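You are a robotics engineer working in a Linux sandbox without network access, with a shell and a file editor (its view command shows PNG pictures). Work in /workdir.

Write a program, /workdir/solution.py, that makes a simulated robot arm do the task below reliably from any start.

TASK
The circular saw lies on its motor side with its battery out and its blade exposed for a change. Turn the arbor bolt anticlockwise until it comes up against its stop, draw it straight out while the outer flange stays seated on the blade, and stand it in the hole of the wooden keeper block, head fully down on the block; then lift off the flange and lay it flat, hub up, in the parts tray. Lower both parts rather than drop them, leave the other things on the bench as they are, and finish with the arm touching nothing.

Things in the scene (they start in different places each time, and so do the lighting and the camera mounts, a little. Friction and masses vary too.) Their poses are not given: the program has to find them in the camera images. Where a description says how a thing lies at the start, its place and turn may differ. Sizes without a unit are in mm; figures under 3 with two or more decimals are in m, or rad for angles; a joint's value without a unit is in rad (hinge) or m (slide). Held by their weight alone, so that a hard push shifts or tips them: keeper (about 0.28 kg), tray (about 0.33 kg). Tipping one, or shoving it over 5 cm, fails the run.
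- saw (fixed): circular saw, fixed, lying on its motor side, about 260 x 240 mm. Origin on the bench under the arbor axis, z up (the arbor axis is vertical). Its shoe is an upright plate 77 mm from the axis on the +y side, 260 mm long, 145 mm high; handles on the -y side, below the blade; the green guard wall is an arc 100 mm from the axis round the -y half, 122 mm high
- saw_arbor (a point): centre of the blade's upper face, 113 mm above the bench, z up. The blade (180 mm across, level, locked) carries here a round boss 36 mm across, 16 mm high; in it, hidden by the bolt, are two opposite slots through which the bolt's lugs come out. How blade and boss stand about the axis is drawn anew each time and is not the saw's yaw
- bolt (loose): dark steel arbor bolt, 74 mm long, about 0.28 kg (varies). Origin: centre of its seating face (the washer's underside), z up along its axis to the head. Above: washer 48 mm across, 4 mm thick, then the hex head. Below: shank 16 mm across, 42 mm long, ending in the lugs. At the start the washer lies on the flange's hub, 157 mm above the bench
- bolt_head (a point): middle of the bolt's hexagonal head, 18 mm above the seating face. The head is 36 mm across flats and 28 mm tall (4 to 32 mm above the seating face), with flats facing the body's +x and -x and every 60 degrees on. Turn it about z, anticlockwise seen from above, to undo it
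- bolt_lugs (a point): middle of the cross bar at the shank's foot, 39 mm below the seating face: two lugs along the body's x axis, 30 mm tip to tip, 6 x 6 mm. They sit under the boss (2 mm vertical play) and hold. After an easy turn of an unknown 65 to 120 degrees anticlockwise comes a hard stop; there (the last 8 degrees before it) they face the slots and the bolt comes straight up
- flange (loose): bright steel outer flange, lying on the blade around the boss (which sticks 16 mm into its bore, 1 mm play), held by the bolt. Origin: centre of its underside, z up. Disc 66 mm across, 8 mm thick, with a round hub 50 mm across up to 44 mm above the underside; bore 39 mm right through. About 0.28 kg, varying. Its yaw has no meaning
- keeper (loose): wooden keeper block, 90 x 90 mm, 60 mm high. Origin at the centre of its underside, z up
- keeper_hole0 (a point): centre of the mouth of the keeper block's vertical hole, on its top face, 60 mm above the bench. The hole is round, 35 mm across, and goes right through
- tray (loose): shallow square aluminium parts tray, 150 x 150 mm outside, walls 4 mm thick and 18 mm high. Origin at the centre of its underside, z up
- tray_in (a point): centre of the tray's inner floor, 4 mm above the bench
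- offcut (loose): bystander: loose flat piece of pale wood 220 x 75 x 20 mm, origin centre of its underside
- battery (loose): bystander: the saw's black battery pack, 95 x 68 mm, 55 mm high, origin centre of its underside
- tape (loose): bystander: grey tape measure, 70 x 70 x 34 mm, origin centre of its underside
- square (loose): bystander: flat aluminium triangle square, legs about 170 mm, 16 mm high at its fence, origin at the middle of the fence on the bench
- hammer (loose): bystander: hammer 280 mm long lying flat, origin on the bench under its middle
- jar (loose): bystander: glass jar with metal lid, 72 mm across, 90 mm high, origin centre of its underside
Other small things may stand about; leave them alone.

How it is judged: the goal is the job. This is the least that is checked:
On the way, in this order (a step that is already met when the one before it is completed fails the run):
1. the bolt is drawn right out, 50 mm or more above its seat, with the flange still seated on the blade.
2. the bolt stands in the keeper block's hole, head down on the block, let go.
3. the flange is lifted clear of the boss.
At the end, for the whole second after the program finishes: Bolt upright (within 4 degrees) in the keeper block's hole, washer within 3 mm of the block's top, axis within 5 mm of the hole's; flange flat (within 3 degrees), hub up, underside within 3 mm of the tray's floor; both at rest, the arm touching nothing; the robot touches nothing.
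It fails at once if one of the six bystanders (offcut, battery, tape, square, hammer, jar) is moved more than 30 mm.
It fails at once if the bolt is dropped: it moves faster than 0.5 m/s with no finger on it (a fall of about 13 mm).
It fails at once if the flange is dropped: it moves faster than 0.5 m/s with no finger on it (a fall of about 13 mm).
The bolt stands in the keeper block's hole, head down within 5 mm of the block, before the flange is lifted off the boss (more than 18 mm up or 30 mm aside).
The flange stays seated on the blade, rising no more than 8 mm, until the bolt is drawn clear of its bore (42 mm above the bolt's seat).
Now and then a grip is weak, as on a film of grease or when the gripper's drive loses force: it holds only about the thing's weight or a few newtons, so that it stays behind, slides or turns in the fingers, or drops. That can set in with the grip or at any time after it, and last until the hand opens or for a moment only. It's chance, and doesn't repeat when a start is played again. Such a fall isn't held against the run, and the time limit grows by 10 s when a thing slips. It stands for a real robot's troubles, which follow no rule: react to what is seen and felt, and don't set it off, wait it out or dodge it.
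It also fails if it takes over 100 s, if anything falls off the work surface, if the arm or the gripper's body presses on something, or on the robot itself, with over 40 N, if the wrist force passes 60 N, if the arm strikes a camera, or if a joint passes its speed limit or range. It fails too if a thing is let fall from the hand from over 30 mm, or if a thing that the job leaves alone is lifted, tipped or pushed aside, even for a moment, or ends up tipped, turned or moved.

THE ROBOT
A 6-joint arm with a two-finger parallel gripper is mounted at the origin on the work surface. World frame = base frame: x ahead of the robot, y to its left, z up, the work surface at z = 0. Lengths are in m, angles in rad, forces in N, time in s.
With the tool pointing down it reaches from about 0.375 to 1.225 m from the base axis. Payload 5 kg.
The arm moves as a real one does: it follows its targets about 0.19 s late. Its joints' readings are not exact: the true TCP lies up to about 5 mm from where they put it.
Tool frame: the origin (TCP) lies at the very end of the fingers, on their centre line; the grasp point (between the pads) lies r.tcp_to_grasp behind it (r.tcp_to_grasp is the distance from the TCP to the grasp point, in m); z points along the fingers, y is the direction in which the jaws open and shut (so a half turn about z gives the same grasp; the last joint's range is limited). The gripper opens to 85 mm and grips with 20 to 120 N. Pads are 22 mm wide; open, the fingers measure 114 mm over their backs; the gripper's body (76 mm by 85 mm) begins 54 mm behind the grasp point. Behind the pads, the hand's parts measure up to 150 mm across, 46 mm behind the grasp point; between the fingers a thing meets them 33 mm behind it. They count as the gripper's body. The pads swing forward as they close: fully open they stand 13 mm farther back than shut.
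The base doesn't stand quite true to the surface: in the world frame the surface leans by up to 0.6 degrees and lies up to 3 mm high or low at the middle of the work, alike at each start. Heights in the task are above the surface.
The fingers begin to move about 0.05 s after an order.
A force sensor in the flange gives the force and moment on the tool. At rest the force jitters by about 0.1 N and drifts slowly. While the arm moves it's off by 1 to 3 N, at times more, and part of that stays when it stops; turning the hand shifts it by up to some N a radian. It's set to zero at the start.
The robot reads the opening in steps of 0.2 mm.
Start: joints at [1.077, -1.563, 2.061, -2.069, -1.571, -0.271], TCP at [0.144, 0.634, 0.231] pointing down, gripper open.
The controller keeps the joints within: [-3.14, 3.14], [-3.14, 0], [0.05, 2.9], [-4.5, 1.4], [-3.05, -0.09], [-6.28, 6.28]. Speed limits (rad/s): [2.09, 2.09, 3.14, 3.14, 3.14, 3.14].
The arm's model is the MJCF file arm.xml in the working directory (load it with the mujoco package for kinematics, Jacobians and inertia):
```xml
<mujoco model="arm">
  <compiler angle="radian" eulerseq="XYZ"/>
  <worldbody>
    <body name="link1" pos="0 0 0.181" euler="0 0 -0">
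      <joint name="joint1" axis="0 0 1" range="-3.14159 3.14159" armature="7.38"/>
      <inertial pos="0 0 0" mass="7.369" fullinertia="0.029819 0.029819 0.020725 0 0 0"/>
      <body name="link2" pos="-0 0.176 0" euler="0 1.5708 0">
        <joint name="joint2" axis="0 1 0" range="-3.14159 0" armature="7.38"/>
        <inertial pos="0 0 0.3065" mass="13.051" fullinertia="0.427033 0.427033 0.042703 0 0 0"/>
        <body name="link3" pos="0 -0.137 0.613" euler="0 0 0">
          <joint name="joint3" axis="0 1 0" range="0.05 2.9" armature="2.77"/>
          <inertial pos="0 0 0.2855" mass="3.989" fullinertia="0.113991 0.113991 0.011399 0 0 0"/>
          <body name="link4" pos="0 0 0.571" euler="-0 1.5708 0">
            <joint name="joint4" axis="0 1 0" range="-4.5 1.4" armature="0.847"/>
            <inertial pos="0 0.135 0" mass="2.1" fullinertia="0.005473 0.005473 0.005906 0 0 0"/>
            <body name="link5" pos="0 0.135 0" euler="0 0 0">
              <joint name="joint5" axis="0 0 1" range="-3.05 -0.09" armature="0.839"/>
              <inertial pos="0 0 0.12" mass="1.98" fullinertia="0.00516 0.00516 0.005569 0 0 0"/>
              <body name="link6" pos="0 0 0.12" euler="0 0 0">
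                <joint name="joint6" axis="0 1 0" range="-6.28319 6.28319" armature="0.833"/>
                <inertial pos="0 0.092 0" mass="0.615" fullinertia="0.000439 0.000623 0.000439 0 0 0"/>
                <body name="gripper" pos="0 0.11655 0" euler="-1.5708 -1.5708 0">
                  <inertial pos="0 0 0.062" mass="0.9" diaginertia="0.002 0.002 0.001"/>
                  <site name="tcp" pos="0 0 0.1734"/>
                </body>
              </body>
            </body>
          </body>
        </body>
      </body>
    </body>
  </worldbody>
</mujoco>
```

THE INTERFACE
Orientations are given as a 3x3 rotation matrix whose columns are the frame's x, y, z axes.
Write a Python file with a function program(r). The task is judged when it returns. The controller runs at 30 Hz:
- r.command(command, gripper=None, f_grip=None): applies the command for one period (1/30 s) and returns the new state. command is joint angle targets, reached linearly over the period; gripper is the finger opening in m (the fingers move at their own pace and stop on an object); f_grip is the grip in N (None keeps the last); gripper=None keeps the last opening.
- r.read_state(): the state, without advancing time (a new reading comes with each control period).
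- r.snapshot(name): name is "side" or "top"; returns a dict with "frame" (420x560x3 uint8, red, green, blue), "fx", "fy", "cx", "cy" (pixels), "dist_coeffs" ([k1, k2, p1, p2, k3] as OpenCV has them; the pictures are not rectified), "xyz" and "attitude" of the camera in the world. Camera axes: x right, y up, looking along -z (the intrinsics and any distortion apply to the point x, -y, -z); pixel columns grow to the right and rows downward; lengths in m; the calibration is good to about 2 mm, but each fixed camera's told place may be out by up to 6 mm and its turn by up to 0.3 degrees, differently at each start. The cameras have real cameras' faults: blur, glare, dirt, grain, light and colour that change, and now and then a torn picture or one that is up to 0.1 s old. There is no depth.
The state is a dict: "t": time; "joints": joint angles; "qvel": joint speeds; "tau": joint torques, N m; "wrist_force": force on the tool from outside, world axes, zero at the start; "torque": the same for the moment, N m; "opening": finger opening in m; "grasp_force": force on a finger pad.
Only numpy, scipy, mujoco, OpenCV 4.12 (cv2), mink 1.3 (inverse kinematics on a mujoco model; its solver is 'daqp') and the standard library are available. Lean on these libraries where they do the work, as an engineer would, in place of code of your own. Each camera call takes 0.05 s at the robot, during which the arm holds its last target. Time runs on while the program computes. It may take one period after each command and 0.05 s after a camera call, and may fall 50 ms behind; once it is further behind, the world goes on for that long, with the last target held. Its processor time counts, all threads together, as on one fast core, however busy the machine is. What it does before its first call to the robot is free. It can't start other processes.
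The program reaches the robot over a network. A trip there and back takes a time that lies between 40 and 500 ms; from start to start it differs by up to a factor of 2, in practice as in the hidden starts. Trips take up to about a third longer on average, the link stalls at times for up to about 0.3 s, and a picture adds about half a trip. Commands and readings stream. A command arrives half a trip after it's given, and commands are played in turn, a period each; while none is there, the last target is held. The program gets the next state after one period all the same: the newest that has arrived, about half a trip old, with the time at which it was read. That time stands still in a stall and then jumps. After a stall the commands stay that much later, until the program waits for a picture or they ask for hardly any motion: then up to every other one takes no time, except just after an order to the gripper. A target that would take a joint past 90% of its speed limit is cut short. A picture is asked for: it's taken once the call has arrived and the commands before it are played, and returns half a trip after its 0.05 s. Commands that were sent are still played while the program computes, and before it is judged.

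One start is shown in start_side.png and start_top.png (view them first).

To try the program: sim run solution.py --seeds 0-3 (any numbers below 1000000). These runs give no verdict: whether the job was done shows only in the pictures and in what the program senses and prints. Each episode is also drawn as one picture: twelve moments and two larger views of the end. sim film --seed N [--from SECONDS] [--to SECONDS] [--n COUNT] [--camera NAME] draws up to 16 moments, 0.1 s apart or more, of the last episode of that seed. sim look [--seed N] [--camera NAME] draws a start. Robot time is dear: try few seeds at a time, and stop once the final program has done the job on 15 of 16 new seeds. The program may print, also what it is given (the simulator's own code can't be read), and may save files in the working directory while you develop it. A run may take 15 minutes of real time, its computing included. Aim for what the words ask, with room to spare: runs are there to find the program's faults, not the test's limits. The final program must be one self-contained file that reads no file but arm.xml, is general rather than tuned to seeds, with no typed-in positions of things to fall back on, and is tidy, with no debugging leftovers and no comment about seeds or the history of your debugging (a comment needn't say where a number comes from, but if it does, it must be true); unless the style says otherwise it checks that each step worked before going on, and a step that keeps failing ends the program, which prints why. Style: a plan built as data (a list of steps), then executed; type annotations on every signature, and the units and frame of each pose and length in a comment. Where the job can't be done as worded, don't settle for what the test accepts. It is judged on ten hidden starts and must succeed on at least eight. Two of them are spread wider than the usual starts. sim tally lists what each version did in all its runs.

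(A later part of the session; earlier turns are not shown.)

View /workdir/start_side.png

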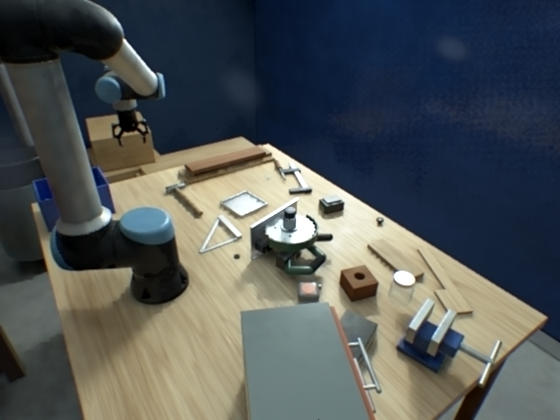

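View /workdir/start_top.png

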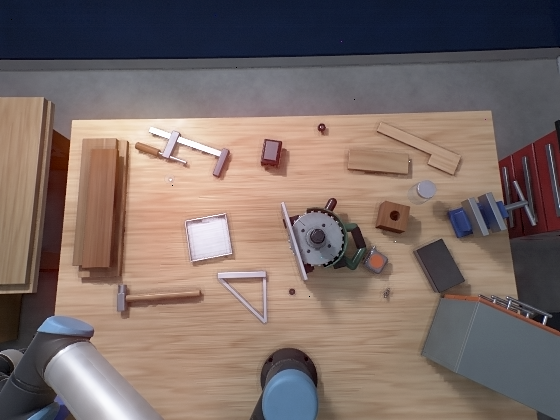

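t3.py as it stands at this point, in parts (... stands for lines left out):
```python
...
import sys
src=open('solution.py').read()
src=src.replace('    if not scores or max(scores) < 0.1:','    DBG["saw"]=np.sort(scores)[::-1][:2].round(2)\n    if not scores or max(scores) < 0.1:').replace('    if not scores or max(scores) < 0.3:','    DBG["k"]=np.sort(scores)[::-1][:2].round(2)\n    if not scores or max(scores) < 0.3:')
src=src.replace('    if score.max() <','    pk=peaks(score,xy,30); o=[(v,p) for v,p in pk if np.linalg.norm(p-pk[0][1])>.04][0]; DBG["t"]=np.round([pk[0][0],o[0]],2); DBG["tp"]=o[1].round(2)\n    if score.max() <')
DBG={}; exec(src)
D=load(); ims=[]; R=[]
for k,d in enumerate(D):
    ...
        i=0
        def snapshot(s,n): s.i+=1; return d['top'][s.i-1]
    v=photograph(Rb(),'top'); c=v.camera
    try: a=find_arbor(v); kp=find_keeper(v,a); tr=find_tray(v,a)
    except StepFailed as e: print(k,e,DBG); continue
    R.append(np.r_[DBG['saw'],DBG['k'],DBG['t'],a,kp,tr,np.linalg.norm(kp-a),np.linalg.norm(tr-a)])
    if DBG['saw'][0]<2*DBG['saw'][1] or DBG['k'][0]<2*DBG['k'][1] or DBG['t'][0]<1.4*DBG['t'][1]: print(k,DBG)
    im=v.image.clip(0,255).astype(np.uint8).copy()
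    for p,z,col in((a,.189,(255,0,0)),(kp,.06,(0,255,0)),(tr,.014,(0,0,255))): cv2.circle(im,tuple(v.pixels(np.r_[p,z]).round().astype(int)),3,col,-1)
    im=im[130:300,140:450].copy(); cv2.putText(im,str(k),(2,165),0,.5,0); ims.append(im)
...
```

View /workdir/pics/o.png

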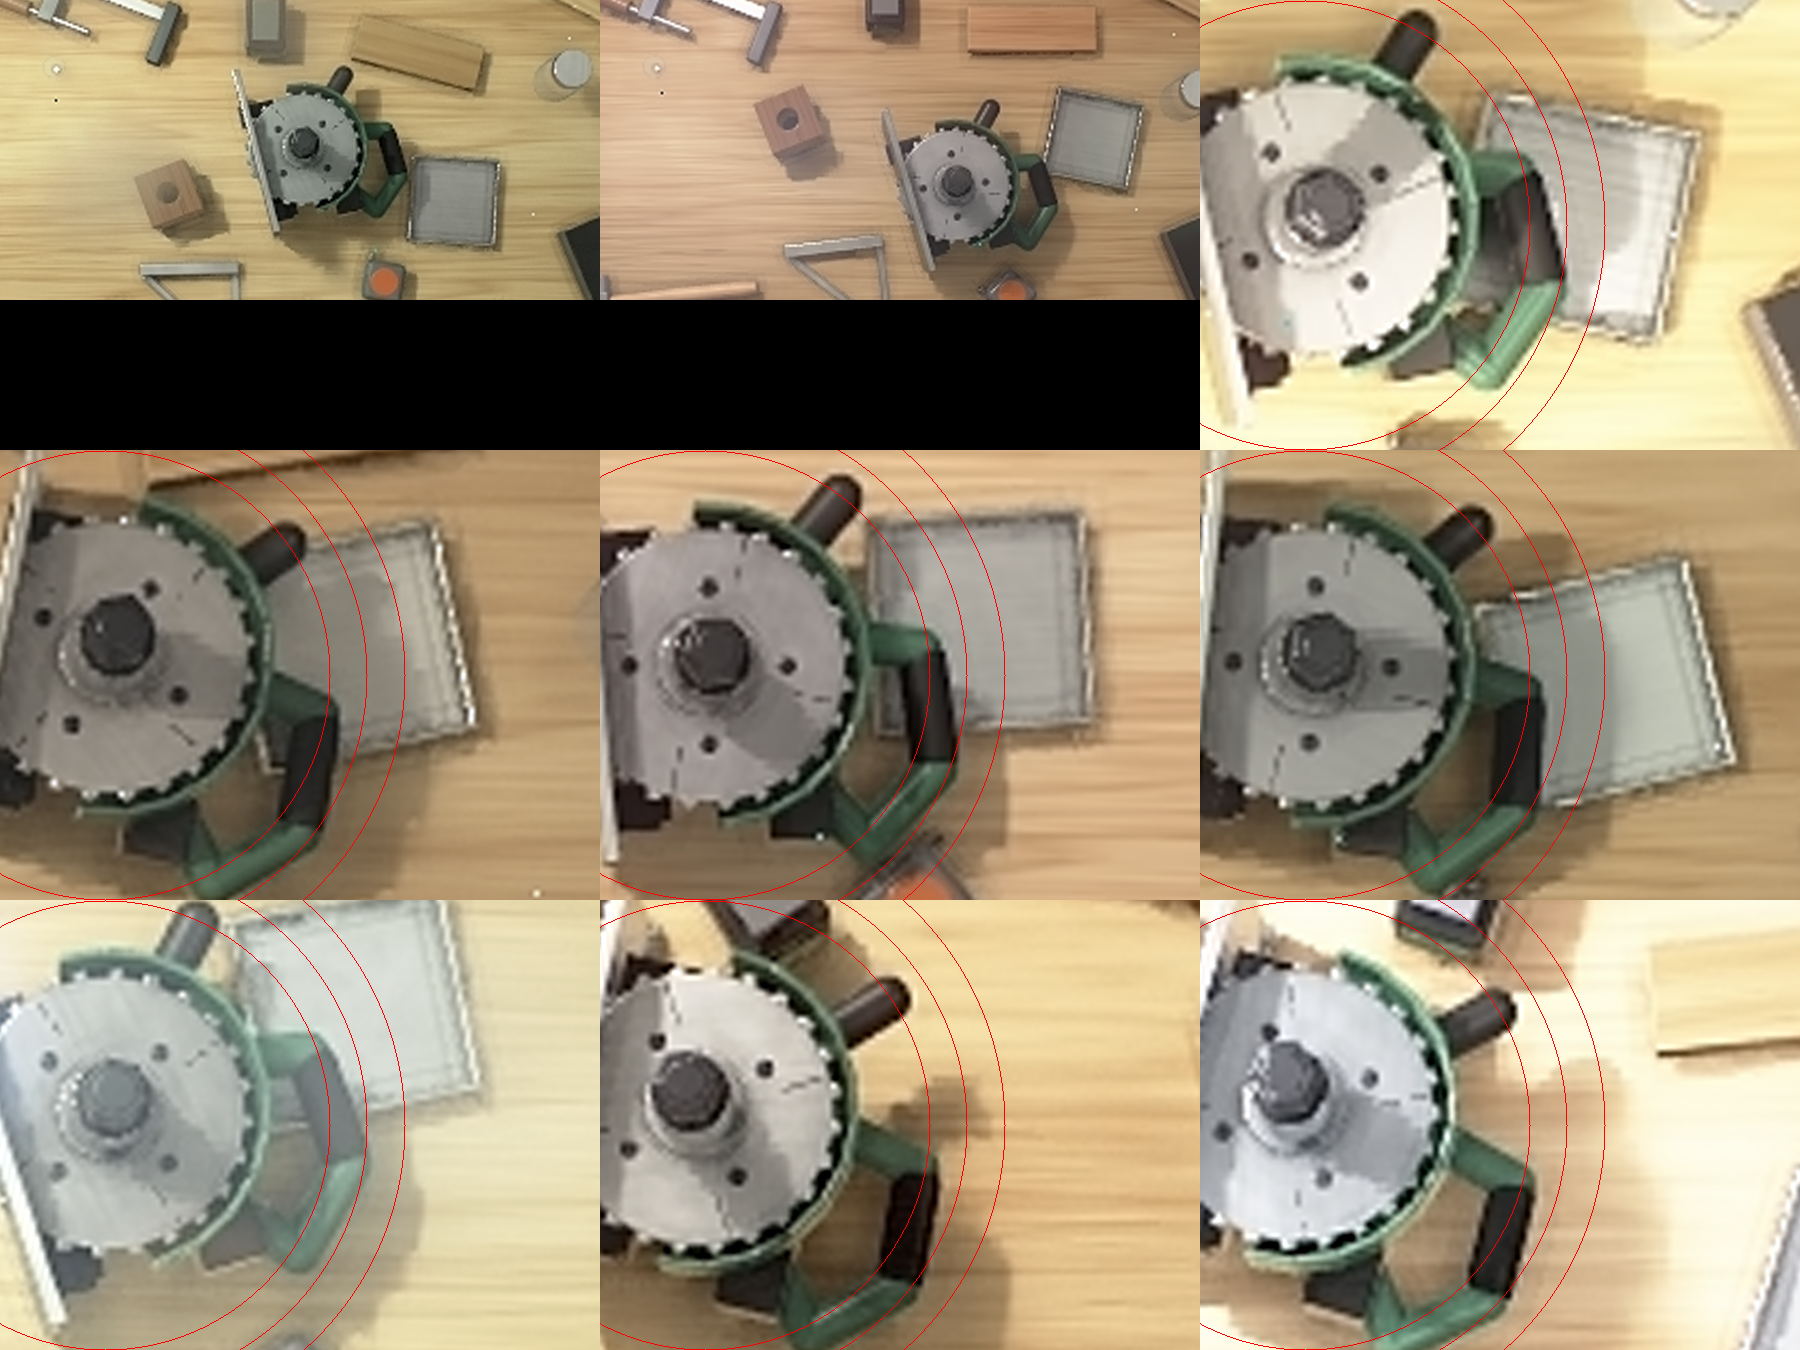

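```bash
cd /workdir; cat > solution.py <<'E'
"""Take the arbor bolt and the outer flange off a circular saw and put them away.

The top camera finds the saw, the keeper block and the tray. Touch then finds the bolt exactly, and
the difference between the two corrects the other places. The job is the list PLAN, run by program().

Units are m, rad, s, N and N m. Positions are in the world (robot base) frame. A pose is [x, y, z, yaw]
of the TCP with the fingers pointing down; yaw is the world direction in which the jaws travel.
"""
from __future__ import annotations

from collections import Counter, deque
from dataclasses import dataclass
from typing import Any, Callable

import cv2
import mink
import mujoco
import numpy as np
from scipy import ndimage

Array = np.ndarray
Hook = Callable[[], None]

# Heights above the bench, m.
BLADE_Z = 0.113
HEAD_TOP_Z = 0.189
KEEPER_Z = 0.060
TRAY_RIM_Z = 0.018
TRAY_FLOOR_Z = 0.004
BOLT_TRAVEL_Z = 0.245  # of the TCP: a bolt in the fingers clears the flange's hub
TRAVEL_Z = 0.200  # of the TCP: a flange in the fingers clears the saw's shoe

# Sizes of the things, m.
BLADE_HOLE_RADIUS = 0.050  # from the arbor axis to the blade's four holes, measured in the pictures
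HANDLE_REACH = 0.178  # from the arbor axis to the outside of the saw's handle, measured in the pictures
HEAD_FLATS = 0.036
HEAD_HEIGHT = 0.032  # from the bolt's seating face to its top
SHANK_LENGTH = 0.042
HUB_WIDTH = 0.050
HUB_HEIGHT = 0.044
BORE_WIDTH = 0.039
FLANGE_WIDTH = 0.066
KEEPER_HOLE = 0.035
TRAY_SIDE = 0.150

# The hand on the parts, m.
BOLT_GRIP = 0.009  # TCP above the bolt's seating face
FLANGE_GRIP = 0.015  # TCP above the flange's underside
SLIP_ROOM = 0.022  # how far a part may have slid down in the fingers
PAD_GIVE = 0.0004  # by how much a light grip reads narrower than the part
FULL_OPENING = 0.085
SENSOR_LEVER = 0.31  # sideways force at the fingertips to moment at the sensor

# Forces, N.
LIGHT_GRIP = 20.0
FIRM_GRIP = 50.0
FULL_GRIP = 120.0
TOUCH_FORCE = 4.5
BUMP_FORCE = 18.0

STOP_TORQUE = 0.5  # N m, well above what the easy turn takes
MID_YAW = -1.5  # rad, world: a yaw with the last joint near the middle of its range
PERIOD = 1 / 30  # s
MAX_TRIES = 3


class StepFailed(Exception):
    """A step did not do what it should have."""


class PartLost(StepFailed):
    """The part that was in the fingers is there no more."""


def unit(angle: Array | float) -> Array:
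    """Unit vectors (..., 2) in the world xy plane at the given angles (rad)."""
    return np.stack([np.cos(angle), np.sin(angle)], -1)


def bearing(xy: Array) -> float:
    """Angle (rad) of a world xy vector."""
    return float(np.arctan2(xy[1], xy[0]))


def rotated(xy: Array, angle: float) -> Array:
    """Vectors (..., 2) turned anticlockwise by an angle (rad)."""
    return xy @ np.array([unit(angle), unit(angle + np.pi / 2)])


# ---------------------------------------------------------------- seeing


@dataclass
class View:
    """A picture (float RGB, 0 to 255) with the calibration of the camera that took it."""

    image: Array
    camera: dict[str, Any]

    def pixels(self, points: Array) -> Array:
        """Pixel (column, row) of world points (..., 3), m."""
        cam = self.camera
        local = (points - cam["xyz"]) @ cam["attitude"]
        x, y = -local[..., 0] / local[..., 2], local[..., 1] / local[..., 2]
        k1, k2, p1, p2, k3 = cam["dist_coeffs"]
        r2 = x * x + y * y
        radial = 1 + r2 * (k1 + r2 * (k2 + r2 * k3))
        u = x * radial + 2 * p1 * x * y + p2 * (r2 + 2 * x * x)
        v = y * radial + 2 * p2 * x * y + p1 * (r2 + 2 * y * y)
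        return np.stack([cam["fx"] * u + cam["cx"], cam["fy"] * v + cam["cy"]], -1)

    def sample(self, layer: Array, xy: Array, z: float) -> Array:
        """Values of an image layer at the world points xy (n, m, 2) at height z, m."""
        points = np.concatenate([xy, np.full(xy.shape[:-1] + (1,), z)], -1)
        uv = self.pixels(points).astype(np.float32)
        return cv2.remap(layer, uv, None, cv2.INTER_CUBIC, borderMode=cv2.BORDER_REPLICATE)

    def log_colour(self) -> Array:
        """Log of each colour, in which a contrast hardly depends on the lighting."""
        return np.log(self.image + 15)

    def log_grey(self) -> Array:
        """Log of the brightness."""
        return np.log(self.image.mean(-1) + 15)


def photograph(r: Any) -> View:
    """Median of a few top pictures brought to one brightness, which removes grain and torn frames."""
    shots = [r.snapshot("top") for _ in range(4)]
    frames = np.float32([shot["frame"] for shot in shots])
    levels = frames.mean((1, 2, 3), keepdims=True)
    return View(np.median(frames * (levels.mean() / levels), 0), shots[0])


def grid(half: float, step: float) -> Array:
    """Square grid (n, n, 2) of xy offsets within +-half, step apart (m)."""
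    ticks = np.arange(-round(half / step), round(half / step) + 1) * step
    return np.stack(np.meshgrid(ticks, ticks, indexing="ij"), -1)


def rings(centre: Array, *radii: float) -> Array:
    """World xy points (36, len(radii), 2) on circles of the given radii about a centre, m."""
    return centre + unit(np.arange(36) * np.pi / 18)[:, None] * np.array(radii)[:, None]


def search_area(step: float) -> tuple[Array, Array]:
    """World xy grid, step (m) apart, in front of the robot, and the mask of what the arm can work on."""
    xy = np.stack(np.meshgrid(np.arange(0.1, 1.1, step), np.arange(-0.8, 0.8, step), indexing="ij"), -1)
    reach = np.linalg.norm(xy, axis=-1)
    return xy, (reach > 0.36) & (reach < 1.0)


def shifted(plan: Array, offset: Array, step: float) -> Array:
    """A plan view with cells of size step (m), read at a world xy offset (m) from each cell."""
    return np.roll(plan, tuple(-np.rint(offset / step).astype(int)), (0, 1))


def peaks(score: Array, xy: Array, count: int) -> list[tuple[float, Array]]:
    """The strongest local maxima of a score map, as (score, world xy in m)."""
    i, j = np.nonzero((score == ndimage.maximum_filter(score, 11)) & (score > 0))
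    return [(float(score[i[k], j[k]]), xy[i[k], j[k]]) for k in np.argsort(-score[i, j])[:count]]


def best_centre(score: Callable[[Array], Array], near: Array, half: float, step: float) -> Array:
    """The world xy (m) within +-half of 'near', in steps (m), at which score(centres (n, 2)) is highest."""
    centres = near + grid(half, step).reshape(-1, 2)
    return centres[score(centres).argmax()]


def find_arbor(view: View) -> Array:
    """The arbor axis (world xy, m): the middle of the four holes in the blade, under a dark bolt."""
    grey = view.log_grey()
    soft = cv2.GaussianBlur(grey, None, 0.8)
    around = np.sort([shifted(soft, 3 * spoke, 1) for spoke in unit(np.arange(8) * np.pi / 4)], 0)
    lone_dots = np.sqrt((around[1] - soft).clip(0, 0.5))
    dots = cv2.GaussianBlur(grey, None, 2.0) - soft
    layouts = [BLADE_HOLE_RADIUS * unit(np.radians(turn + np.arange(4) * 90)) for turn in range(0, 90, 2)]

    def hole_pattern(centres: Array) -> Array:
        return np.max([view.sample(dots, centres[:, None] + holes, BLADE_Z).mean(1) for holes in layouts], 0)

    def likeness(centre: Array) -> float:
        blade = view.sample(grey, rings(centre, 0.038, 0.062, 0.068), BLADE_Z)
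        guard = view.sample(grey, rings(centre, 0.092, 0.096, 0.100), BLADE_Z)
        head = view.sample(grey, rings(centre, 0.006, 0.014), HEAD_TOP_Z)
        level = np.median(blade)
        dark_arc = ndimage.uniform_filter1d(np.tanh((level - guard.mean(1)) / 0.25), 20, mode="wrap").max()
        dark_head = np.tanh((level - np.median(head)) / 0.2)
        return float(max(dark_arc, 0) * max(dark_head, 0) * np.mean(np.abs(blade - level) < 0.4))

    step = 0.002
    xy, workable = search_area(step)
    plan = view.sample(lone_dots, xy, BLADE_Z)
    found = np.max([sum(shifted(plan, hole, step) for hole in holes) for holes in layouts], 0) / 4
    candidates = peaks(found * workable, xy, 40)
    scores = [value * likeness(centre) for value, centre in candidates]
    if not scores or max(scores) < 0.15:
        raise StepFailed("the saw's blade is not to be seen")
    axis = best_centre(hole_pattern, candidates[int(np.argmax(scores))][1], 0.003, 0.001)
    return best_centre(hole_pattern, axis, 0.001, 0.00025)


def find_keeper(view: View, arbor: Array) -> Array:
    """Centre (world xy, m) of the keeper's hole, a dark disc in reddish wood, clear of the arbor (world xy, m)."""
    grey = view.log_grey()
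    redness = cv2.GaussianBlur(view.log_colour() @ np.float32([1.0, -0.7, -0.3]), None, 0.7)
    spokes = unit(np.arange(32) * np.pi / 16)

    def rim_contrast(centres: Array, gap: float) -> Array:
        inner, outer = (view.sample(grey, centres[:, None] + spokes * (KEEPER_HOLE / 2 + side), KEEPER_Z)
                        for side in (-gap, gap))
        return outer - inner

    def mouth(centres: Array) -> Array:
        return np.arcsinh(rim_contrast(centres, 0.002) / 0.06).mean(1)

    def likeness(hole: Array) -> float:
        face, bench = rings(hole, 0.026, 0.033, 0.039), rings(hole, 0.075, 0.085, 0.095)
        redder = view.sample(redness, face, KEEPER_Z) - np.median(view.sample(redness, bench, KEEPER_Z))
        wooden = np.tanh(np.percentile(redder, 15) / 0.03)
        roundness = np.tanh(rim_contrast(hole[None], 0.004) / 0.05).mean()
        evenness = np.exp(-np.std(view.sample(grey, face, KEEPER_Z)) / 0.3)
        return float((0.2 + 0.8 * max(wooden, 0)) * max(roundness, 0) * evenness)

    step = 0.003
    xy, workable = search_area(step)
    plan = view.sample(grey, xy, KEEPER_Z)
    smooth = cv2.GaussianBlur(plan, None, 1.2)
    around = np.array([shifted(smooth, 0.029 * spoke, step) for spoke in spokes[::2]])
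    spots = (around.mean(0) - cv2.GaussianBlur(plan, None, 2.6)) / (around.std(0) + 0.05)
    spots *= workable & (np.linalg.norm(xy - arbor, axis=-1) > 0.12)
    holes = [best_centre(mouth, spot, 0.008, 0.001) for _, spot in peaks(spots, xy, 40)]
    scores = [likeness(hole) for hole in holes]
    if not scores or max(scores) < 0.2:
        raise StepFailed("the keeper block is not to be seen")
    return best_centre(mouth, holes[int(np.argmax(scores))], 0.0015, 0.00025)


def find_tray(view: View, arbor: Array) -> tuple[Array, float]:
    """Centre (world xy, m) and yaw (rad) of the tray: four edges round a plain grey floor, clear of the arbor."""
    step = 0.003
    xy, workable = search_area(step)
    plan = view.sample(view.log_colour(), xy, TRAY_RIM_Z - 0.004)
    gx, gy = (cv2.Sobel(plan, cv2.CV_32F, *order, scale=1 / 8) for order in ((0, 1), (1, 0)))
    cos2, sin2, energy = (cv2.GaussianBlur(term.sum(-1), None, 1.0)
                          for term in (gx * gx - gy * gy, 2 * gx * gy, gx * gx + gy * gy))
    offsets = grid(0.07, step)

    def opposite_edges(angle: float) -> Array:
        across, along = offsets @ unit(angle), offsets @ unit(angle + np.pi / 2)
        line = np.float32((np.abs(across) < step) & (np.abs(along) < 0.065))
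        facing = ((cos2 * np.cos(2 * angle) + sin2 * np.sin(2 * angle)) / (energy + 0.035 ** 2)).clip(0) ** 2
        edge = cv2.filter2D(np.float32(facing), -1, line / line.sum()) + 0.08
        wall = (TRAY_SIDE / 2 - 0.002) * unit(angle)
        return shifted(edge, wall, step) * shifted(edge, -wall, step)

    yaws = np.radians(np.arange(0, 90, 4))
    outlines = np.array([opposite_edges(yaw) * opposite_edges(yaw + np.pi / 2) for yaw in yaws]) ** 0.25
    warmth, light = cv2.GaussianBlur(plan[..., 0] - plan[..., 2], None, 1.5), plan.mean(-1)
    metal = (warmth < 0.6 * np.median(warmth[workable]) + 0.03) & (light > np.median(light[workable]) - 0.8)
    plain = energy < 0.08 ** 2
    floor = cv2.blur(np.float32(plain) * (0.3 + 0.7 * np.float32(metal)), (31, 31))
    score = outlines * floor * (workable & (np.linalg.norm(xy - arbor, axis=-1) > 0.13))
    if score.max() < 0.2:
        raise StepFailed("the tray is not to be seen")
    turn, i, j = np.unravel_index(score.argmax(), score.shape)
    return xy[i, j], float(yaws[turn])


def find_flange(view: View, before: View, near: Array, arbor: Array) -> tuple[Array, float]:
    """A flange that has fallen, hub up, near a place: (centre, height above the bench that it lies at).

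    Its three circles are looked for where the picture differs from an earlier one. Places are world xy, m.
    """
    step = 0.0015
    xy = near + grid(0.2, step)
    grey = view.log_grey()
    change = view.log_colour() - before.log_colour()
    change = np.abs(change - cv2.medianBlur(np.uint8(np.clip(change * 100 + 128, 0, 255)), 61) / 100 + 1.28)
    change = np.float32(np.tanh(change.max(-1) / 0.15))
    spokes = np.arange(24) * np.pi / 12

    def circle(diameter: float, z: float) -> Array:
        plan = view.sample(grey, xy, z)
        gx, gy = (cv2.Sobel(plan, cv2.CV_32F, *order, scale=1 / 8) for order in ((0, 1), (1, 0)))
        energy = gx * gx + gy * gy + 0.012 ** 2
        radial = [shifted(((gx * gx - gy * gy) * np.cos(2 * a) + 2 * gx * gy * np.sin(2 * a)) / energy,
                          diameter / 2 * unit(a), step) for a in spokes]
        return np.mean(radial, 0)

    fits = []
    on_blade = np.linalg.norm(xy - arbor, axis=-1) < 0.09
    for level, region in ((0.0, ~on_blade), (BLADE_Z, on_blade)):
        top = level + HUB_HEIGHT
        circles = (circle(BORE_WIDTH, top) + circle(HUB_WIDTH, top) + circle(FLANGE_WIDTH, level + 0.008)) / 3
        score = circles * cv2.GaussianBlur(view.sample(change, xy, top), None, 0.015 / step) * region
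        fits += [(value, centre, level) for value, centre in peaks(score, xy, 1)]
    if not fits or max(fit[0] for fit in fits) < 0.15:
        raise StepFailed("the flange is not to be seen lying hub up")
    return max(fits, key=lambda fit: fit[0])[1:]


# ---------------------------------------------------------------- moving and feeling


class Arm:
    """Streams TCP poses to the robot and keeps its latest readings."""

    def __init__(self, r: Any) -> None:
        model = mujoco.MjModel.from_xml_path("arm.xml")
        self.r = r
        self.ordered, self.sensed = mink.Configuration(model), mink.Configuration(model)
        self.task = mink.FrameTask("tcp", "site", position_cost=1.0, orientation_cost=1.0)
        self.state = r.read_state()
        self.ordered.update(self.state["joints"])
        self.target = self.pose_of(self.ordered, MID_YAW)  # pose last ordered
        self.pose = self.target.copy()  # pose last read
        self.opening, self.grip = FULL_OPENING, LIGHT_GRIP  # order to the fingers: m, N
        self.wrenches: deque[Array] = deque([np.zeros(6)], maxlen=6)  # latest force and moment, world axes
        self.zero, self.zero_yaw = np.zeros(6), self.target[3]  # wrench and yaw at the last tare
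        self.hand_bias = np.zeros(2)  # the part of the xy moment's offset that turns with the hand, N m

    @staticmethod
    def pose_of(configuration: mink.Configuration, near_yaw: float) -> Array:
        """TCP pose of a configuration, with its yaw within half a turn of near_yaw (rad)."""
        frame = configuration.get_transform_frame_to_world("tcp", "site")
        turn = (bearing(frame.rotation().as_matrix()[:, 1]) - near_yaw + np.pi) % (2 * np.pi) - np.pi
        return np.r_[frame.translation(), near_yaw + turn]

    def tick(self) -> None:
        """Send the target pose and the order to the fingers for one period, and take the readings."""
        jaws, down = np.r_[unit(self.target[3]), 0.0], np.array([0.0, 0.0, -1.0])
        attitude = mink.SO3.from_matrix(np.c_[np.cross(jaws, down), jaws, down])
        self.task.set_target(mink.SE3.from_rotation_and_translation(attitude, self.target[:3]))
        for _ in range(2):
            self.ordered.integrate_inplace(mink.solve_ik(self.ordered, [self.task], 1.0, "daqp", 1e-9), 1.0)
        self.state = self.r.command(self.ordered.q, self.opening, self.grip)
        self.sensed.update(self.state["joints"])
        self.pose = self.pose_of(self.sensed, self.target[3])
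        self.wrenches.append(np.r_[self.state["wrist_force"], self.state["torque"]])

    def feel(self) -> None:
        """Like tick, but hold still through a stall of the link, so as not to press on blind."""
        for _ in range(30):
            last = self.state["t"]
            self.tick()
            if self.state["t"] > last:
                return

    def wait(self, seconds: float, each: Hook | None = None) -> None:
        """Hold the target, calling each() every period."""
        for _ in range(round(seconds / PERIOD)):
            self.tick()
            if each:
                each()

    def settle(self) -> None:
        """Wait until the arm has caught up with its target and the force has calmed."""
        for _ in range(30):
            error = np.abs(self.pose - self.target)
            if error[:3].max() < 0.0007 and error[3] < 0.005:
                break
            self.tick()
        self.wait(0.2)

    def move(self, xy: Array | None = None, z: float | None = None, yaw: float | None = None,
             speed: float = 0.25, turn_rate: float = 1.3, each: Hook | None = None) -> None:
        """Glide round the base to world xy, z (m) and yaw (rad), at a mean speed (m/s) and turn rate (rad/s)."""
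        start = self.target.copy()
        goal = np.r_[start[:2] if xy is None else xy, start[2] if z is None else z, start[3] if yaw is None else yaw]
        distance = np.linalg.norm((goal - start)[:3])
        seconds = max(distance / speed, abs(goal[3] - start[3]) / turn_rate, 2.5 * np.sqrt(distance), 0.2)
        progress = (1 - np.cos(np.linspace(0, np.pi, round(seconds / PERIOD) + 1)))[:, None] / 2
        first, last = (np.r_[np.linalg.norm(pose[:2]), bearing(pose), pose[2:]] for pose in (start, goal))
        polar = first + progress * (last - first)
        for change in np.diff(np.c_[polar[:, :1] * unit(polar[:, 1]), polar[:, 2:]], axis=0):
            self.target += change
            self.tick()
            if each:
                each()

    def rise(self, z: float) -> None:
        """Go straight up to world z (m), unless already above it."""
        if self.target[2] < z - 0.001:
            self.move(z=z)

    def descend(self, z: float, speed: float = 0.25) -> None:
        """Go down to world z (m) at a speed (m/s) through space that should be free, and tare there."""
        def watch() -> None:
            if self.state["wrist_force"][2] > BUMP_FORCE:
                self.target[2] = self.pose[2] + 0.001
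                self.move(z=self.target[2] + 0.01)
                raise StepFailed("something is in the way")

        self.move(z=z, speed=speed, each=watch)
        self.wait(0.3, watch)
        self.tare()

    def nearest_yaw(self, yaw: float) -> float:
        """The yaw + k * pi (rad) nearest the present one that keeps the last joint well in range."""
        options = yaw + np.pi * np.arange(-4, 5)
        options = options[np.abs(options - MID_YAW) < 2.4]
        return float(options[np.abs(options - self.target[3]).argmin()])

    def tare(self) -> None:
        """Come to rest and take the present force and moment as zero."""
        self.settle()
        self.zero, self.zero_yaw = np.mean(self.wrenches, 0), self.pose[3]

    def tare_after_turn(self) -> None:
        """Tare, and learn from the change since the last tare how the moment's offset turns with the hand."""
        before, yaw_before = self.zero[3:5], self.zero_yaw
        self.tare()
        turning = rotated(np.eye(2), self.zero_yaw) - rotated(np.eye(2), yaw_before)
        self.hand_bias = np.linalg.solve(turning.T, self.zero[3:5] - before)

    def push_up(self) -> float:
        """Upward force on the tool since the tare, N."""
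        return float(self.wrenches[-1][2] - self.zero[2])

    def twist(self) -> float:
        """Anticlockwise moment on the tool since the tare, N m."""
        return float(self.wrenches[-1][5] - self.zero[5])

    def push_aside(self) -> Array:
        """World xy force on the fingertips since the tare (N), taken from the moment, the steadier reading."""
        offset = self.zero[3:5] + rotated(self.hand_bias, self.pose[3]) - rotated(self.hand_bias, self.zero_yaw)
        return rotated(self.wrenches[-1][3:5] - offset, np.pi / 2) / SENSOR_LEVER

    def give_way(self) -> None:
        """Yield to a sideways force for one period."""
        force = self.push_aside()
        size = np.linalg.norm(force)
        if size > 0.3:
            self.target[:2] += force / size * min(0.00022 * (size - 0.3), 0.005) * PERIOD

    def ease(self) -> None:
        """Yield sideways and upward for one period, so as not to press a gripped part on to its seat."""
        self.give_way()
        self.target[2] += 0.00011 * np.clip(self.push_up(), -15, 15) * PERIOD

    def lower_to_touch(self, expected: float, beyond: float, each: Hook | None = None) -> float | None:
        """Creep down to 'beyond' (m) below the expected world z (m); the world z of a touch, if there is one."""
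        while self.target[2] > expected - beyond:
            self.target[2] -= (0.009 if self.target[2] > expected + 0.004 else 0.0055) * PERIOD
            self.feel()
            if each:
                each()
            if self.push_up() > TOUCH_FORCE:
                self.target[2] = self.pose[2] - 0.0002
                return float(self.pose[2])
        return None

    def probe(self, expected: float, above: float, beyond: float) -> float | None:
        """World z (m) of what lies under the fingers, from 'above' to 'beyond' (m) the expected world z (m)."""
        self.descend(expected + above)
        height = self.lower_to_touch(expected, beyond)
        self.move(z=self.pose[2] + 0.004)
        return height

    def open_to(self, opening: float) -> None:
        """Order a finger opening (m) and wait for it."""
        self.opening, self.grip = opening, LIGHT_GRIP
        for _ in range(90):
            self.tick()
            if abs(self.state["opening"] - opening) < 0.002:
                return
        raise StepFailed("the fingers do not move")

    def close_on(self, width: float, along: Array) -> float:
        """Close lightly on a part of about a width (m), centring on it along a world xy direction.

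        The parts have play and shift at a touch, so their middle is taken from the opening at which
        the first pad meets them. Returns how far off-centre the part was, m.
        """
        jaws, start = unit(self.target[3]), self.target[:2].copy()
        along = along / (along @ jaws)
        shut = width - 0.015
        while self.opening > shut and self.state["grasp_force"] < 0.5 * LIGHT_GRIP:
            if abs(self.push_aside() @ jaws) > 0.5:
                break
            self.opening -= 0.014 * PERIOD
            self.feel()
        side, met = np.sign(self.push_aside() @ jaws), self.state["opening"]
        self.opening = met
        self.move(start + along * side * max(met - width, 0.0) / 2)
        self.wait(0.15)
        while self.opening > shut and self.state["grasp_force"] < 0.7 * LIGHT_GRIP:
            self.opening -= 0.03 * PERIOD
            self.ease()
            self.feel()
        self.opening = shut
        self.wait(0.2, self.ease)
        held = self.state["opening"]
        if abs(held - width) > 0.007:
            raise StepFailed(f"the fingers stopped {held * 1000:.0f} mm apart")
        offset = max(met - max(held, width), 0.0) / 2
        self.move(start + along * side * offset)
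        return offset


# ---------------------------------------------------------------- the steps


class Job:
    """The arm and what is known of the scene."""

    first_view: View
    arbor_seen: Array  # world xy as the camera puts it, m
    keeper_seen: Array  # likewise
    tray_seen: Array  # likewise
    tray_yaw: float  # world, rad
    arbor: Array  # world xy as the arm's joints put it, m
    flange: Array  # likewise
    bench: float  # world z of the bench at the saw as the arm's joints put it, m
    bolt_seat: float  # likewise of the bolt's seating face, while the bolt is on the saw
    flange_base: float  # likewise of the flange's underside, while it waits to be picked up
    width: float  # finger opening on the part in the hand, m

    def __init__(self, arm: Arm) -> None:
        self.arm = arm
        self.home = arm.target[:2].copy()  # world xy at which the arm hides nothing from the camera, m
        self.seated = False  # whether the bolt has been felt to meet the keeper at the right height
        self.refused: list[Array] = []  # world xy in the tray at which the flange would not go down, m

    def felt(self, seen: Array) -> Array:
        """Where the arm's joints will put a place that the camera saw (both world xy, m)."""
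        return seen + self.arbor - self.arbor_seen

    def look(self) -> View:
        """Take the arm out of the camera's way and photograph the bench."""
        if np.linalg.norm(self.arm.target[:2] - self.home) > 0.001:
            self.arm.rise(BOLT_TRAVEL_Z)
            self.arm.move(self.home, speed=0.35)
            self.arm.settle()
        return photograph(self.arm.r)

    def yaw_beside_saw(self, place: Array) -> float:
        """World yaw (rad) that turns the hand's narrow side to the saw at a place (world xy, m)."""
        return self.arm.nearest_yaw(bearing(place - self.arbor) + np.pi / 2)

    def yaw_across_reach(self) -> float:
        """World yaw (rad) with the jaws square to the arm's reach at the arbor, the way it yields best."""
        return bearing(self.arbor) - np.pi / 2

    def squeeze(self) -> None:
        """Take a firm hold of the part between the fingers."""
        self.arm.grip = FIRM_GRIP
        self.arm.wait(0.35, self.arm.ease)
        self.width = self.arm.state["opening"]

    def mind_grip(self) -> None:
        """Squeeze harder if the grip fades, and fail if the fingers have closed past the part."""
        if self.arm.state["opening"] < self.width - 0.007:
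            raise PartLost("the part has slipped out of the fingers")
        if self.arm.state["grasp_force"] < 0.5 * FIRM_GRIP:
            self.arm.grip = FULL_GRIP


def survey(job: Job) -> None:
    """Find the arbor, the keeper and the tray."""
    job.first_view = view = job.look()
    job.arbor_seen = job.arbor = find_arbor(view)
    job.keeper_seen = find_keeper(view, job.arbor_seen)
    job.tray_seen, job.tray_yaw = find_tray(view, job.arbor_seen)


def touch_head(job: Job) -> None:
    """Feel the top of the bolt's head with the shut fingers, which gives the height of the bench."""
    arm = job.arm
    arm.opening = 0.0
    arm.rise(BOLT_TRAVEL_Z)
    arm.move(job.arbor, yaw=job.yaw_across_reach() - 0.6, speed=0.35)
    top = arm.probe(HEAD_TOP_Z + 0.002, 0.011, 0.015)
    if top is None:
        raise StepFailed("there is no bolt head under the fingers")
    job.bench, job.bolt_seat = top - HEAD_TOP_Z, top - HEAD_HEIGHT
    job.flange_base = job.bench + BLADE_Z


def feel_for_bolt(job: Job) -> None:
    """Feel for a bolt that has slid back into the flange: on its seat, or with its lugs on the boss."""
    arm = job.arm
    arm.rise(job.bench + BOLT_TRAVEL_Z)
    arm.open_to(0.0)
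    arm.move(job.arbor, yaw=job.yaw_across_reach() - 0.6)
    top = arm.probe(job.bench + HEAD_TOP_Z, 0.025, 0.005)
    if top is None:
        raise StepFailed("the bolt has fallen off the arbor")
    job.bolt_seat = top - HEAD_HEIGHT


def flat_direction(grips: list[tuple[float, float]]) -> float:
    """World direction (rad) of a flat of the head from grips (yaw in rad, opening in m), the last counting most."""
    flats = np.radians(np.arange(60))
    misfit = np.zeros(len(flats))
    for yaw, opening in grips:
        from_corner = (yaw - flats) % (np.pi / 3) - np.pi / 6
        misfit = 0.3 * misfit + (HEAD_FLATS / np.cos(np.pi / 6) * np.cos(from_corner) - opening - PAD_GIVE) ** 2
    return float(flats[misfit.argmin()])


def grip_head(job: Job) -> None:
    """Close on the head from one side after another until the hand is centred and square on two flats."""
    arm = job.arm
    level = job.bolt_seat + BOLT_GRIP
    arm.open_to(0.072)
    arm.move(job.arbor, yaw=job.yaw_across_reach() - 0.6)
    arm.descend(level)
    arm.close_on(HEAD_FLATS, unit(arm.target[3]))
    grips = [(arm.target[3], arm.state["opening"])]
    for sense in (1, -1, 1, -1):
        last, flat = arm.target[3], flat_direction(grips)
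        yaw = flat + np.pi / 3 * round((last + sense * 1.3 - flat) / (np.pi / 3))
        arm.open_to(0.070 if len(grips) == 1 else 0.054)
        arm.move(z=level, yaw=yaw, turn_rate=1.6)
        arm.tare_after_turn()
        offset = arm.close_on(HEAD_FLATS, unit(last + np.pi / 2))
        grips.append((yaw, arm.state["opening"]))
        job.arbor = job.flange = arm.target[:2].copy()
        if arm.state["opening"] < HEAD_FLATS + 0.001 and offset < 0.006:
            job.squeeze()
            return
    raise StepFailed("the fingers do not settle on the flats")


def turn_bolt(job: Job) -> None:
    """Turn anticlockwise until the stop is felt, then ease off just enough to unload it."""
    arm = job.arm
    if job.bolt_seat > job.bench + HEAD_TOP_Z - HEAD_HEIGHT + 0.006:
        return  # its lugs are out of the boss already
    limit = arm.target[3] + np.radians(160)
    while arm.twist() > -STOP_TORQUE:
        if arm.target[3] > limit or arm.state["opening"] > job.width + 0.003:
            raise StepFailed("the fingers slip round the head")
        arm.target[3] += np.radians(22) * PERIOD
        arm.ease()
        arm.feel()
    stop = arm.target[3] = arm.pose[3]
    arm.wait(0.4)
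    arm.move(yaw=stop - np.radians(3.5))
    arm.wait(0.6, arm.ease)
    if arm.state["grasp_force"] < 0.5 * FIRM_GRIP:
        raise StepFailed("the grip has faded")


def draw_out(job: Job, z: float) -> None:
    """Lift the part in the hand straight up to world z (m), slowly while it could still catch."""
    arm = job.arm
    start = arm.target[2]
    while arm.target[2] < start + 0.024:
        arm.target[2] += np.interp(arm.target[2] - start, [0.005, 0.012], [0.006, 0.02]) * PERIOD
        arm.give_way()
        arm.feel()
        job.mind_grip()
        if arm.push_up() < -12:
            arm.target[2] = arm.pose[2] - 0.0005
            arm.wait(0.4)
            arm.lower_to_touch(start, 0.0)
            raise StepFailed("the part catches")
    arm.move(z=z, speed=0.08, each=job.mind_grip)
    arm.wait(0.3, job.mind_grip)


def draw_bolt(job: Job) -> None:
    """Draw the bolt out through the slots."""
    draw_out(job, job.bench + BOLT_TRAVEL_Z)


def carry_bolt(job: Job) -> None:
    """Bring the bolt over the keeper, a quarter turn from how it will be set down."""
    arm = job.arm
    hole = job.felt(job.keeper_seen)
    arm.rise(job.bench + TRAVEL_Z)
    arm.move(hole, yaw=arm.nearest_yaw(job.yaw_beside_saw(hole) + np.pi / 2), each=job.mind_grip)


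def enter_hole(job: Job) -> None:
    """Lower the lugs into the hole.

    A lug that lands on the rim is turned along it under light pressure. Its drag is at right angles to
    the side it rests on, so it tells which way to edge over until the lugs drop in.
    """
    arm = job.arm
    mouth = job.bench + KEEPER_Z + SHANK_LENGTH + BOLT_GRIP  # world z of the TCP with the foot at the rim, m
    depth = 0.012
    arm.descend(mouth + SLIP_ROOM)
    if arm.lower_to_touch(mouth, depth, job.mind_grip) is None:
        return
    start = arm.target[3]
    sense = 1.0 if start < MID_YAW else -1.0
    for _ in range(round(14 / PERIOD)):
        load, drag = arm.push_up(), arm.push_aside()
        arm.target[2] += np.interp(load, [1.0, 2.0, 3.5, 12.0], [-0.005, -0.001, 0.0, 0.002]) * PERIOD
        if load > 1.2:
            arm.target[3] += sense * 0.6 * PERIOD
            arm.target[:2] += 0.002 * PERIOD * rotated(drag, -sense * np.pi / 2) / max(np.linalg.norm(drag), 1.0)
        if load <= 1.2 or np.linalg.norm(drag) > 4:
            arm.give_way()
        arm.feel()
        job.mind_grip()
        if arm.target[2] < mouth - depth:
            return
        if abs(arm.target[3] - start) > 3.6:
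            break
    job.keeper_seen = job.keeper_seen + arm.target[:2] - job.felt(job.keeper_seen)
    raise StepFailed("the lugs do not go into the hole")


def seat_bolt(job: Job) -> None:
    """Sweep the lugs a quarter turn inside the hole, which centres the bolt, then set the head on the block."""
    arm = job.arm
    down = job.bench + KEEPER_Z + BOLT_GRIP  # world z of the TCP with the head on the block, m
    yaw = job.yaw_beside_saw(arm.target[:2])

    def follow() -> None:
        job.mind_grip()
        arm.give_way()

    arm.move(yaw=arm.nearest_yaw(yaw + np.pi / 2), each=follow)
    arm.move(yaw=arm.nearest_yaw(yaw), each=follow)
    arm.tare()
    height = arm.lower_to_touch(down, 0.012, job.mind_grip)
    if height is None:
        raise StepFailed("the head does not meet the block")
    job.seated = abs(height - down) < 0.005


def let_go(job: Job) -> None:
    """Open the fingers and rise clear of the part."""
    arm = job.arm
    arm.wait(0.3)
    arm.open_to(job.width + 0.02)
    arm.move(z=job.bench + TRAVEL_Z)


def check_bolt(job: Job) -> None:
    """Unless it was felt to go home, make sure by the height of its head that the bolt stands in the hole."""
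    if job.seated:
        return
    arm = job.arm
    expected = job.bench + KEEPER_Z + HEAD_HEIGHT
    arm.rise(expected + SHANK_LENGTH + 0.02)
    arm.open_to(0.0)
    top = arm.probe(expected, SHANK_LENGTH + 0.008, 0.008)
    arm.move(z=job.bench + TRAVEL_Z)
    if top is None or top > expected + 0.008:
        raise StepFailed("the bolt does not stand in the keeper")


def touch_hub(job: Job) -> bool:
    """Whether the flange's hub is felt where it is thought to be; if so, its height is noted."""
    arm = job.arm
    pads_back = 0.003  # m by which the fingertips stand behind the TCP at this opening
    arm.rise(job.bench + TRAVEL_Z)
    arm.open_to(0.036)
    arm.move(job.flange, speed=0.35)
    top = arm.probe(job.flange_base + HUB_HEIGHT - pads_back, 0.025, 0.008)
    if top is not None:
        job.flange_base = top + pads_back - HUB_HEIGHT
    return top is not None


def find_fallen_flange(job: Job) -> None:
    """Find the flange after a slip: by touch where it was picked up, or else with the camera."""
    lost_at = job.arm.pose[:2].copy()
    if np.linalg.norm(lost_at - job.flange) < 0.01 and touch_hub(job):
        return
    centre, level = find_flange(job.look(), job.first_view, lost_at, job.arbor_seen)
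    job.flange, job.flange_base = job.felt(centre), job.bench + level
    if not touch_hub(job):
        job.arm.move(lost_at, job.bench + BOLT_TRAVEL_Z)
        raise StepFailed("the flange is not where it seems to be")


def grip_flange(job: Job) -> None:
    """Take the flange by its hub."""
    arm = job.arm
    on_arbor = np.linalg.norm(job.flange - job.arbor) < 0.02
    arm.open_to(0.066 if on_arbor else 0.074)
    arm.rise(job.flange_base + HUB_HEIGHT + 0.005)
    yaw = arm.nearest_yaw(job.yaw_across_reach()) if on_arbor else job.yaw_beside_saw(job.flange)
    arm.move(job.flange, yaw=yaw, turn_rate=1.6)
    arm.descend(job.flange_base + FLANGE_GRIP)
    arm.close_on(HUB_WIDTH, unit(arm.target[3]))
    job.squeeze()


def lift_flange(job: Job) -> None:
    """Lift the flange off the boss and above the saw's shoe."""
    draw_out(job, job.bench + TRAVEL_Z)


def spot_in_tray(job: Job) -> tuple[Array, float]:
    """Where to lay the flange (world xy, m), as near the middle as the saw's handle allows, and the gap to it (m)."""
    offsets = rotated(grid(0.028, 0.004).reshape(-1, 2), job.tray_yaw)
    spots = job.felt(job.tray_seen) + offsets
    gaps = np.linalg.norm(spots - job.arbor, axis=1) - HANDLE_REACH - FLANGE_WIDTH / 2
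    merit = np.minimum(gaps, 0.025) - 0.05 * np.linalg.norm(offsets, axis=1)
    for refused in job.refused:
        merit -= np.linalg.norm(spots - refused, axis=1) < 0.025
    return spots[merit.argmax()], float(gaps[merit.argmax()])


def lay_flange(job: Job) -> None:
    """Carry the flange to the tray and set it down on the floor."""
    arm = job.arm
    spot, gap = spot_in_tray(job)
    down = job.bench + TRAY_FLOOR_Z + FLANGE_GRIP  # world z of the TCP with the flange on the floor, m
    arm.rise(job.bench + TRAVEL_Z)
    arm.move(spot, yaw=job.yaw_beside_saw(spot), each=job.mind_grip)
    try:
        if gap < 0.008:
            arm.move(z=down + BLADE_Z - 0.02, each=job.mind_grip)
        arm.descend(down + SLIP_ROOM, speed=0.015 if gap < 0.008 else 0.25)
        if arm.lower_to_touch(down, 0.012, job.mind_grip) is None:
            raise StepFailed("the flange does not meet the tray's floor")
    except StepFailed:
        job.mind_grip()
        job.refused.append(spot)
        raise


# ---------------------------------------------------------------- the plan


@dataclass(frozen=True)
class Step:
    """One step, with the steps to go back to if it fails or loses the part (None: give up)."""

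    name: str
    action: Callable[[Job], None]
    if_failed: str | None = None
    if_lost: str | None = None
    detour: bool = False  # only run when gone back to


PLAN = [
    Step("survey", survey, if_failed="survey"),
    Step("touch head", touch_head, if_failed="survey"),
    Step("feel for bolt", feel_for_bolt, detour=True),
    Step("grip head", grip_head, if_failed="grip head"),
    Step("turn bolt", turn_bolt, if_failed="grip head"),
    Step("draw bolt", draw_bolt, if_failed="grip head", if_lost="feel for bolt"),
    Step("carry bolt", carry_bolt, if_lost="feel for bolt"),
    Step("enter hole", enter_hole, if_failed="carry bolt", if_lost="check bolt"),
    Step("seat bolt", seat_bolt, if_failed="carry bolt", if_lost="check bolt"),
    Step("leave bolt", let_go, if_failed="leave bolt"),
    Step("check bolt", check_bolt),
    Step("find flange", find_fallen_flange, if_failed="find flange", detour=True),
    Step("grip flange", grip_flange, if_failed="find flange"),
    Step("lift flange", lift_flange, if_failed="grip flange", if_lost="find flange"),
    Step("lay flange", lay_flange, if_failed="lay flange", if_lost="find flange"),
    Step("leave flange", let_go, if_failed="leave flange"),
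]


def program(r: Any) -> None:
    """Run the plan, going back as it says when a step fails, and giving up on a step that keeps failing."""
    job = Job(Arm(r))
    names = [step.name for step in PLAN]
    failures: Counter[str] = Counter()
    index = 0
    while index < len(PLAN):
        step = PLAN[index]
        try:
            step.action(job)
        except StepFailed as failure:
            failures[step.name] += 1
            resume = step.if_lost if isinstance(failure, PartLost) else step.if_failed
            if resume is None or failures[step.name] >= MAX_TRIES:
                print(f"Giving up at '{step.name}': {failure}.")
                return
            print(f"'{step.name}' failed: {failure}. Going on from '{resume}'.")
            index = names.index(resume)
        else:
            index = next((i for i in range(index + 1, len(PLAN)) if not PLAN[i].detour), len(PLAN))
    job.arm.settle()
    print("Done: the bolt stands in the keeper and the flange lies in the tray.")
E
python - <<'E'
s=open('t3.py').read()
s=s.replace("< 0.1:","< 0.15:").replace("< 0.3:","< 0.2:").replace("pk=peaks(score,xy,30)","pk=peaks(score.max(0),xy,30)").replace("tr=find_tray(v,a)","tr,ty=find_tray(v,a)").replace("DBG={}; exec(src)","DBG={}; exec(src); T=[]")
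s=s.replace("    im=v.image.clip","""    if np.linalg.norm(tr-a)<.24 or DBG['t'][0]<.55:
        o=ortho(c,v.image,.014,tr[0]-.12,tr[0]+.12,tr[1]-.12,tr[1]+.12,.0008)[:300,:300].clip(0,255).astype(np.uint8).copy()
        cv2.polylines(o,[(150-rotated(np.array([[1,1],[1,-1],[-1,-1],[-1,1]])*.075,ty)[:,::-1]/.0008).astype(np.int32)],True,(255,0,0)); cv2.putText(o,str(k),(2,15),0,.5,0); T.append(o)
    im=v.image.clip""")+"\nmont(T,6,'pics/c.png')\n"
s=s.replace("1.4*DBG","1.8*DBG")
open('t3.py','w').write(s)
E
python t3.py
```

View /workdir/pics/c.png

```text
Traceback (most recent call last):
  File "/workdir/t3.py", line 12, in <module>
    v=photograph(Rb(),'top'); c=v.camera
TypeError: photograph() takes 1 positional argument but 2 were given
```

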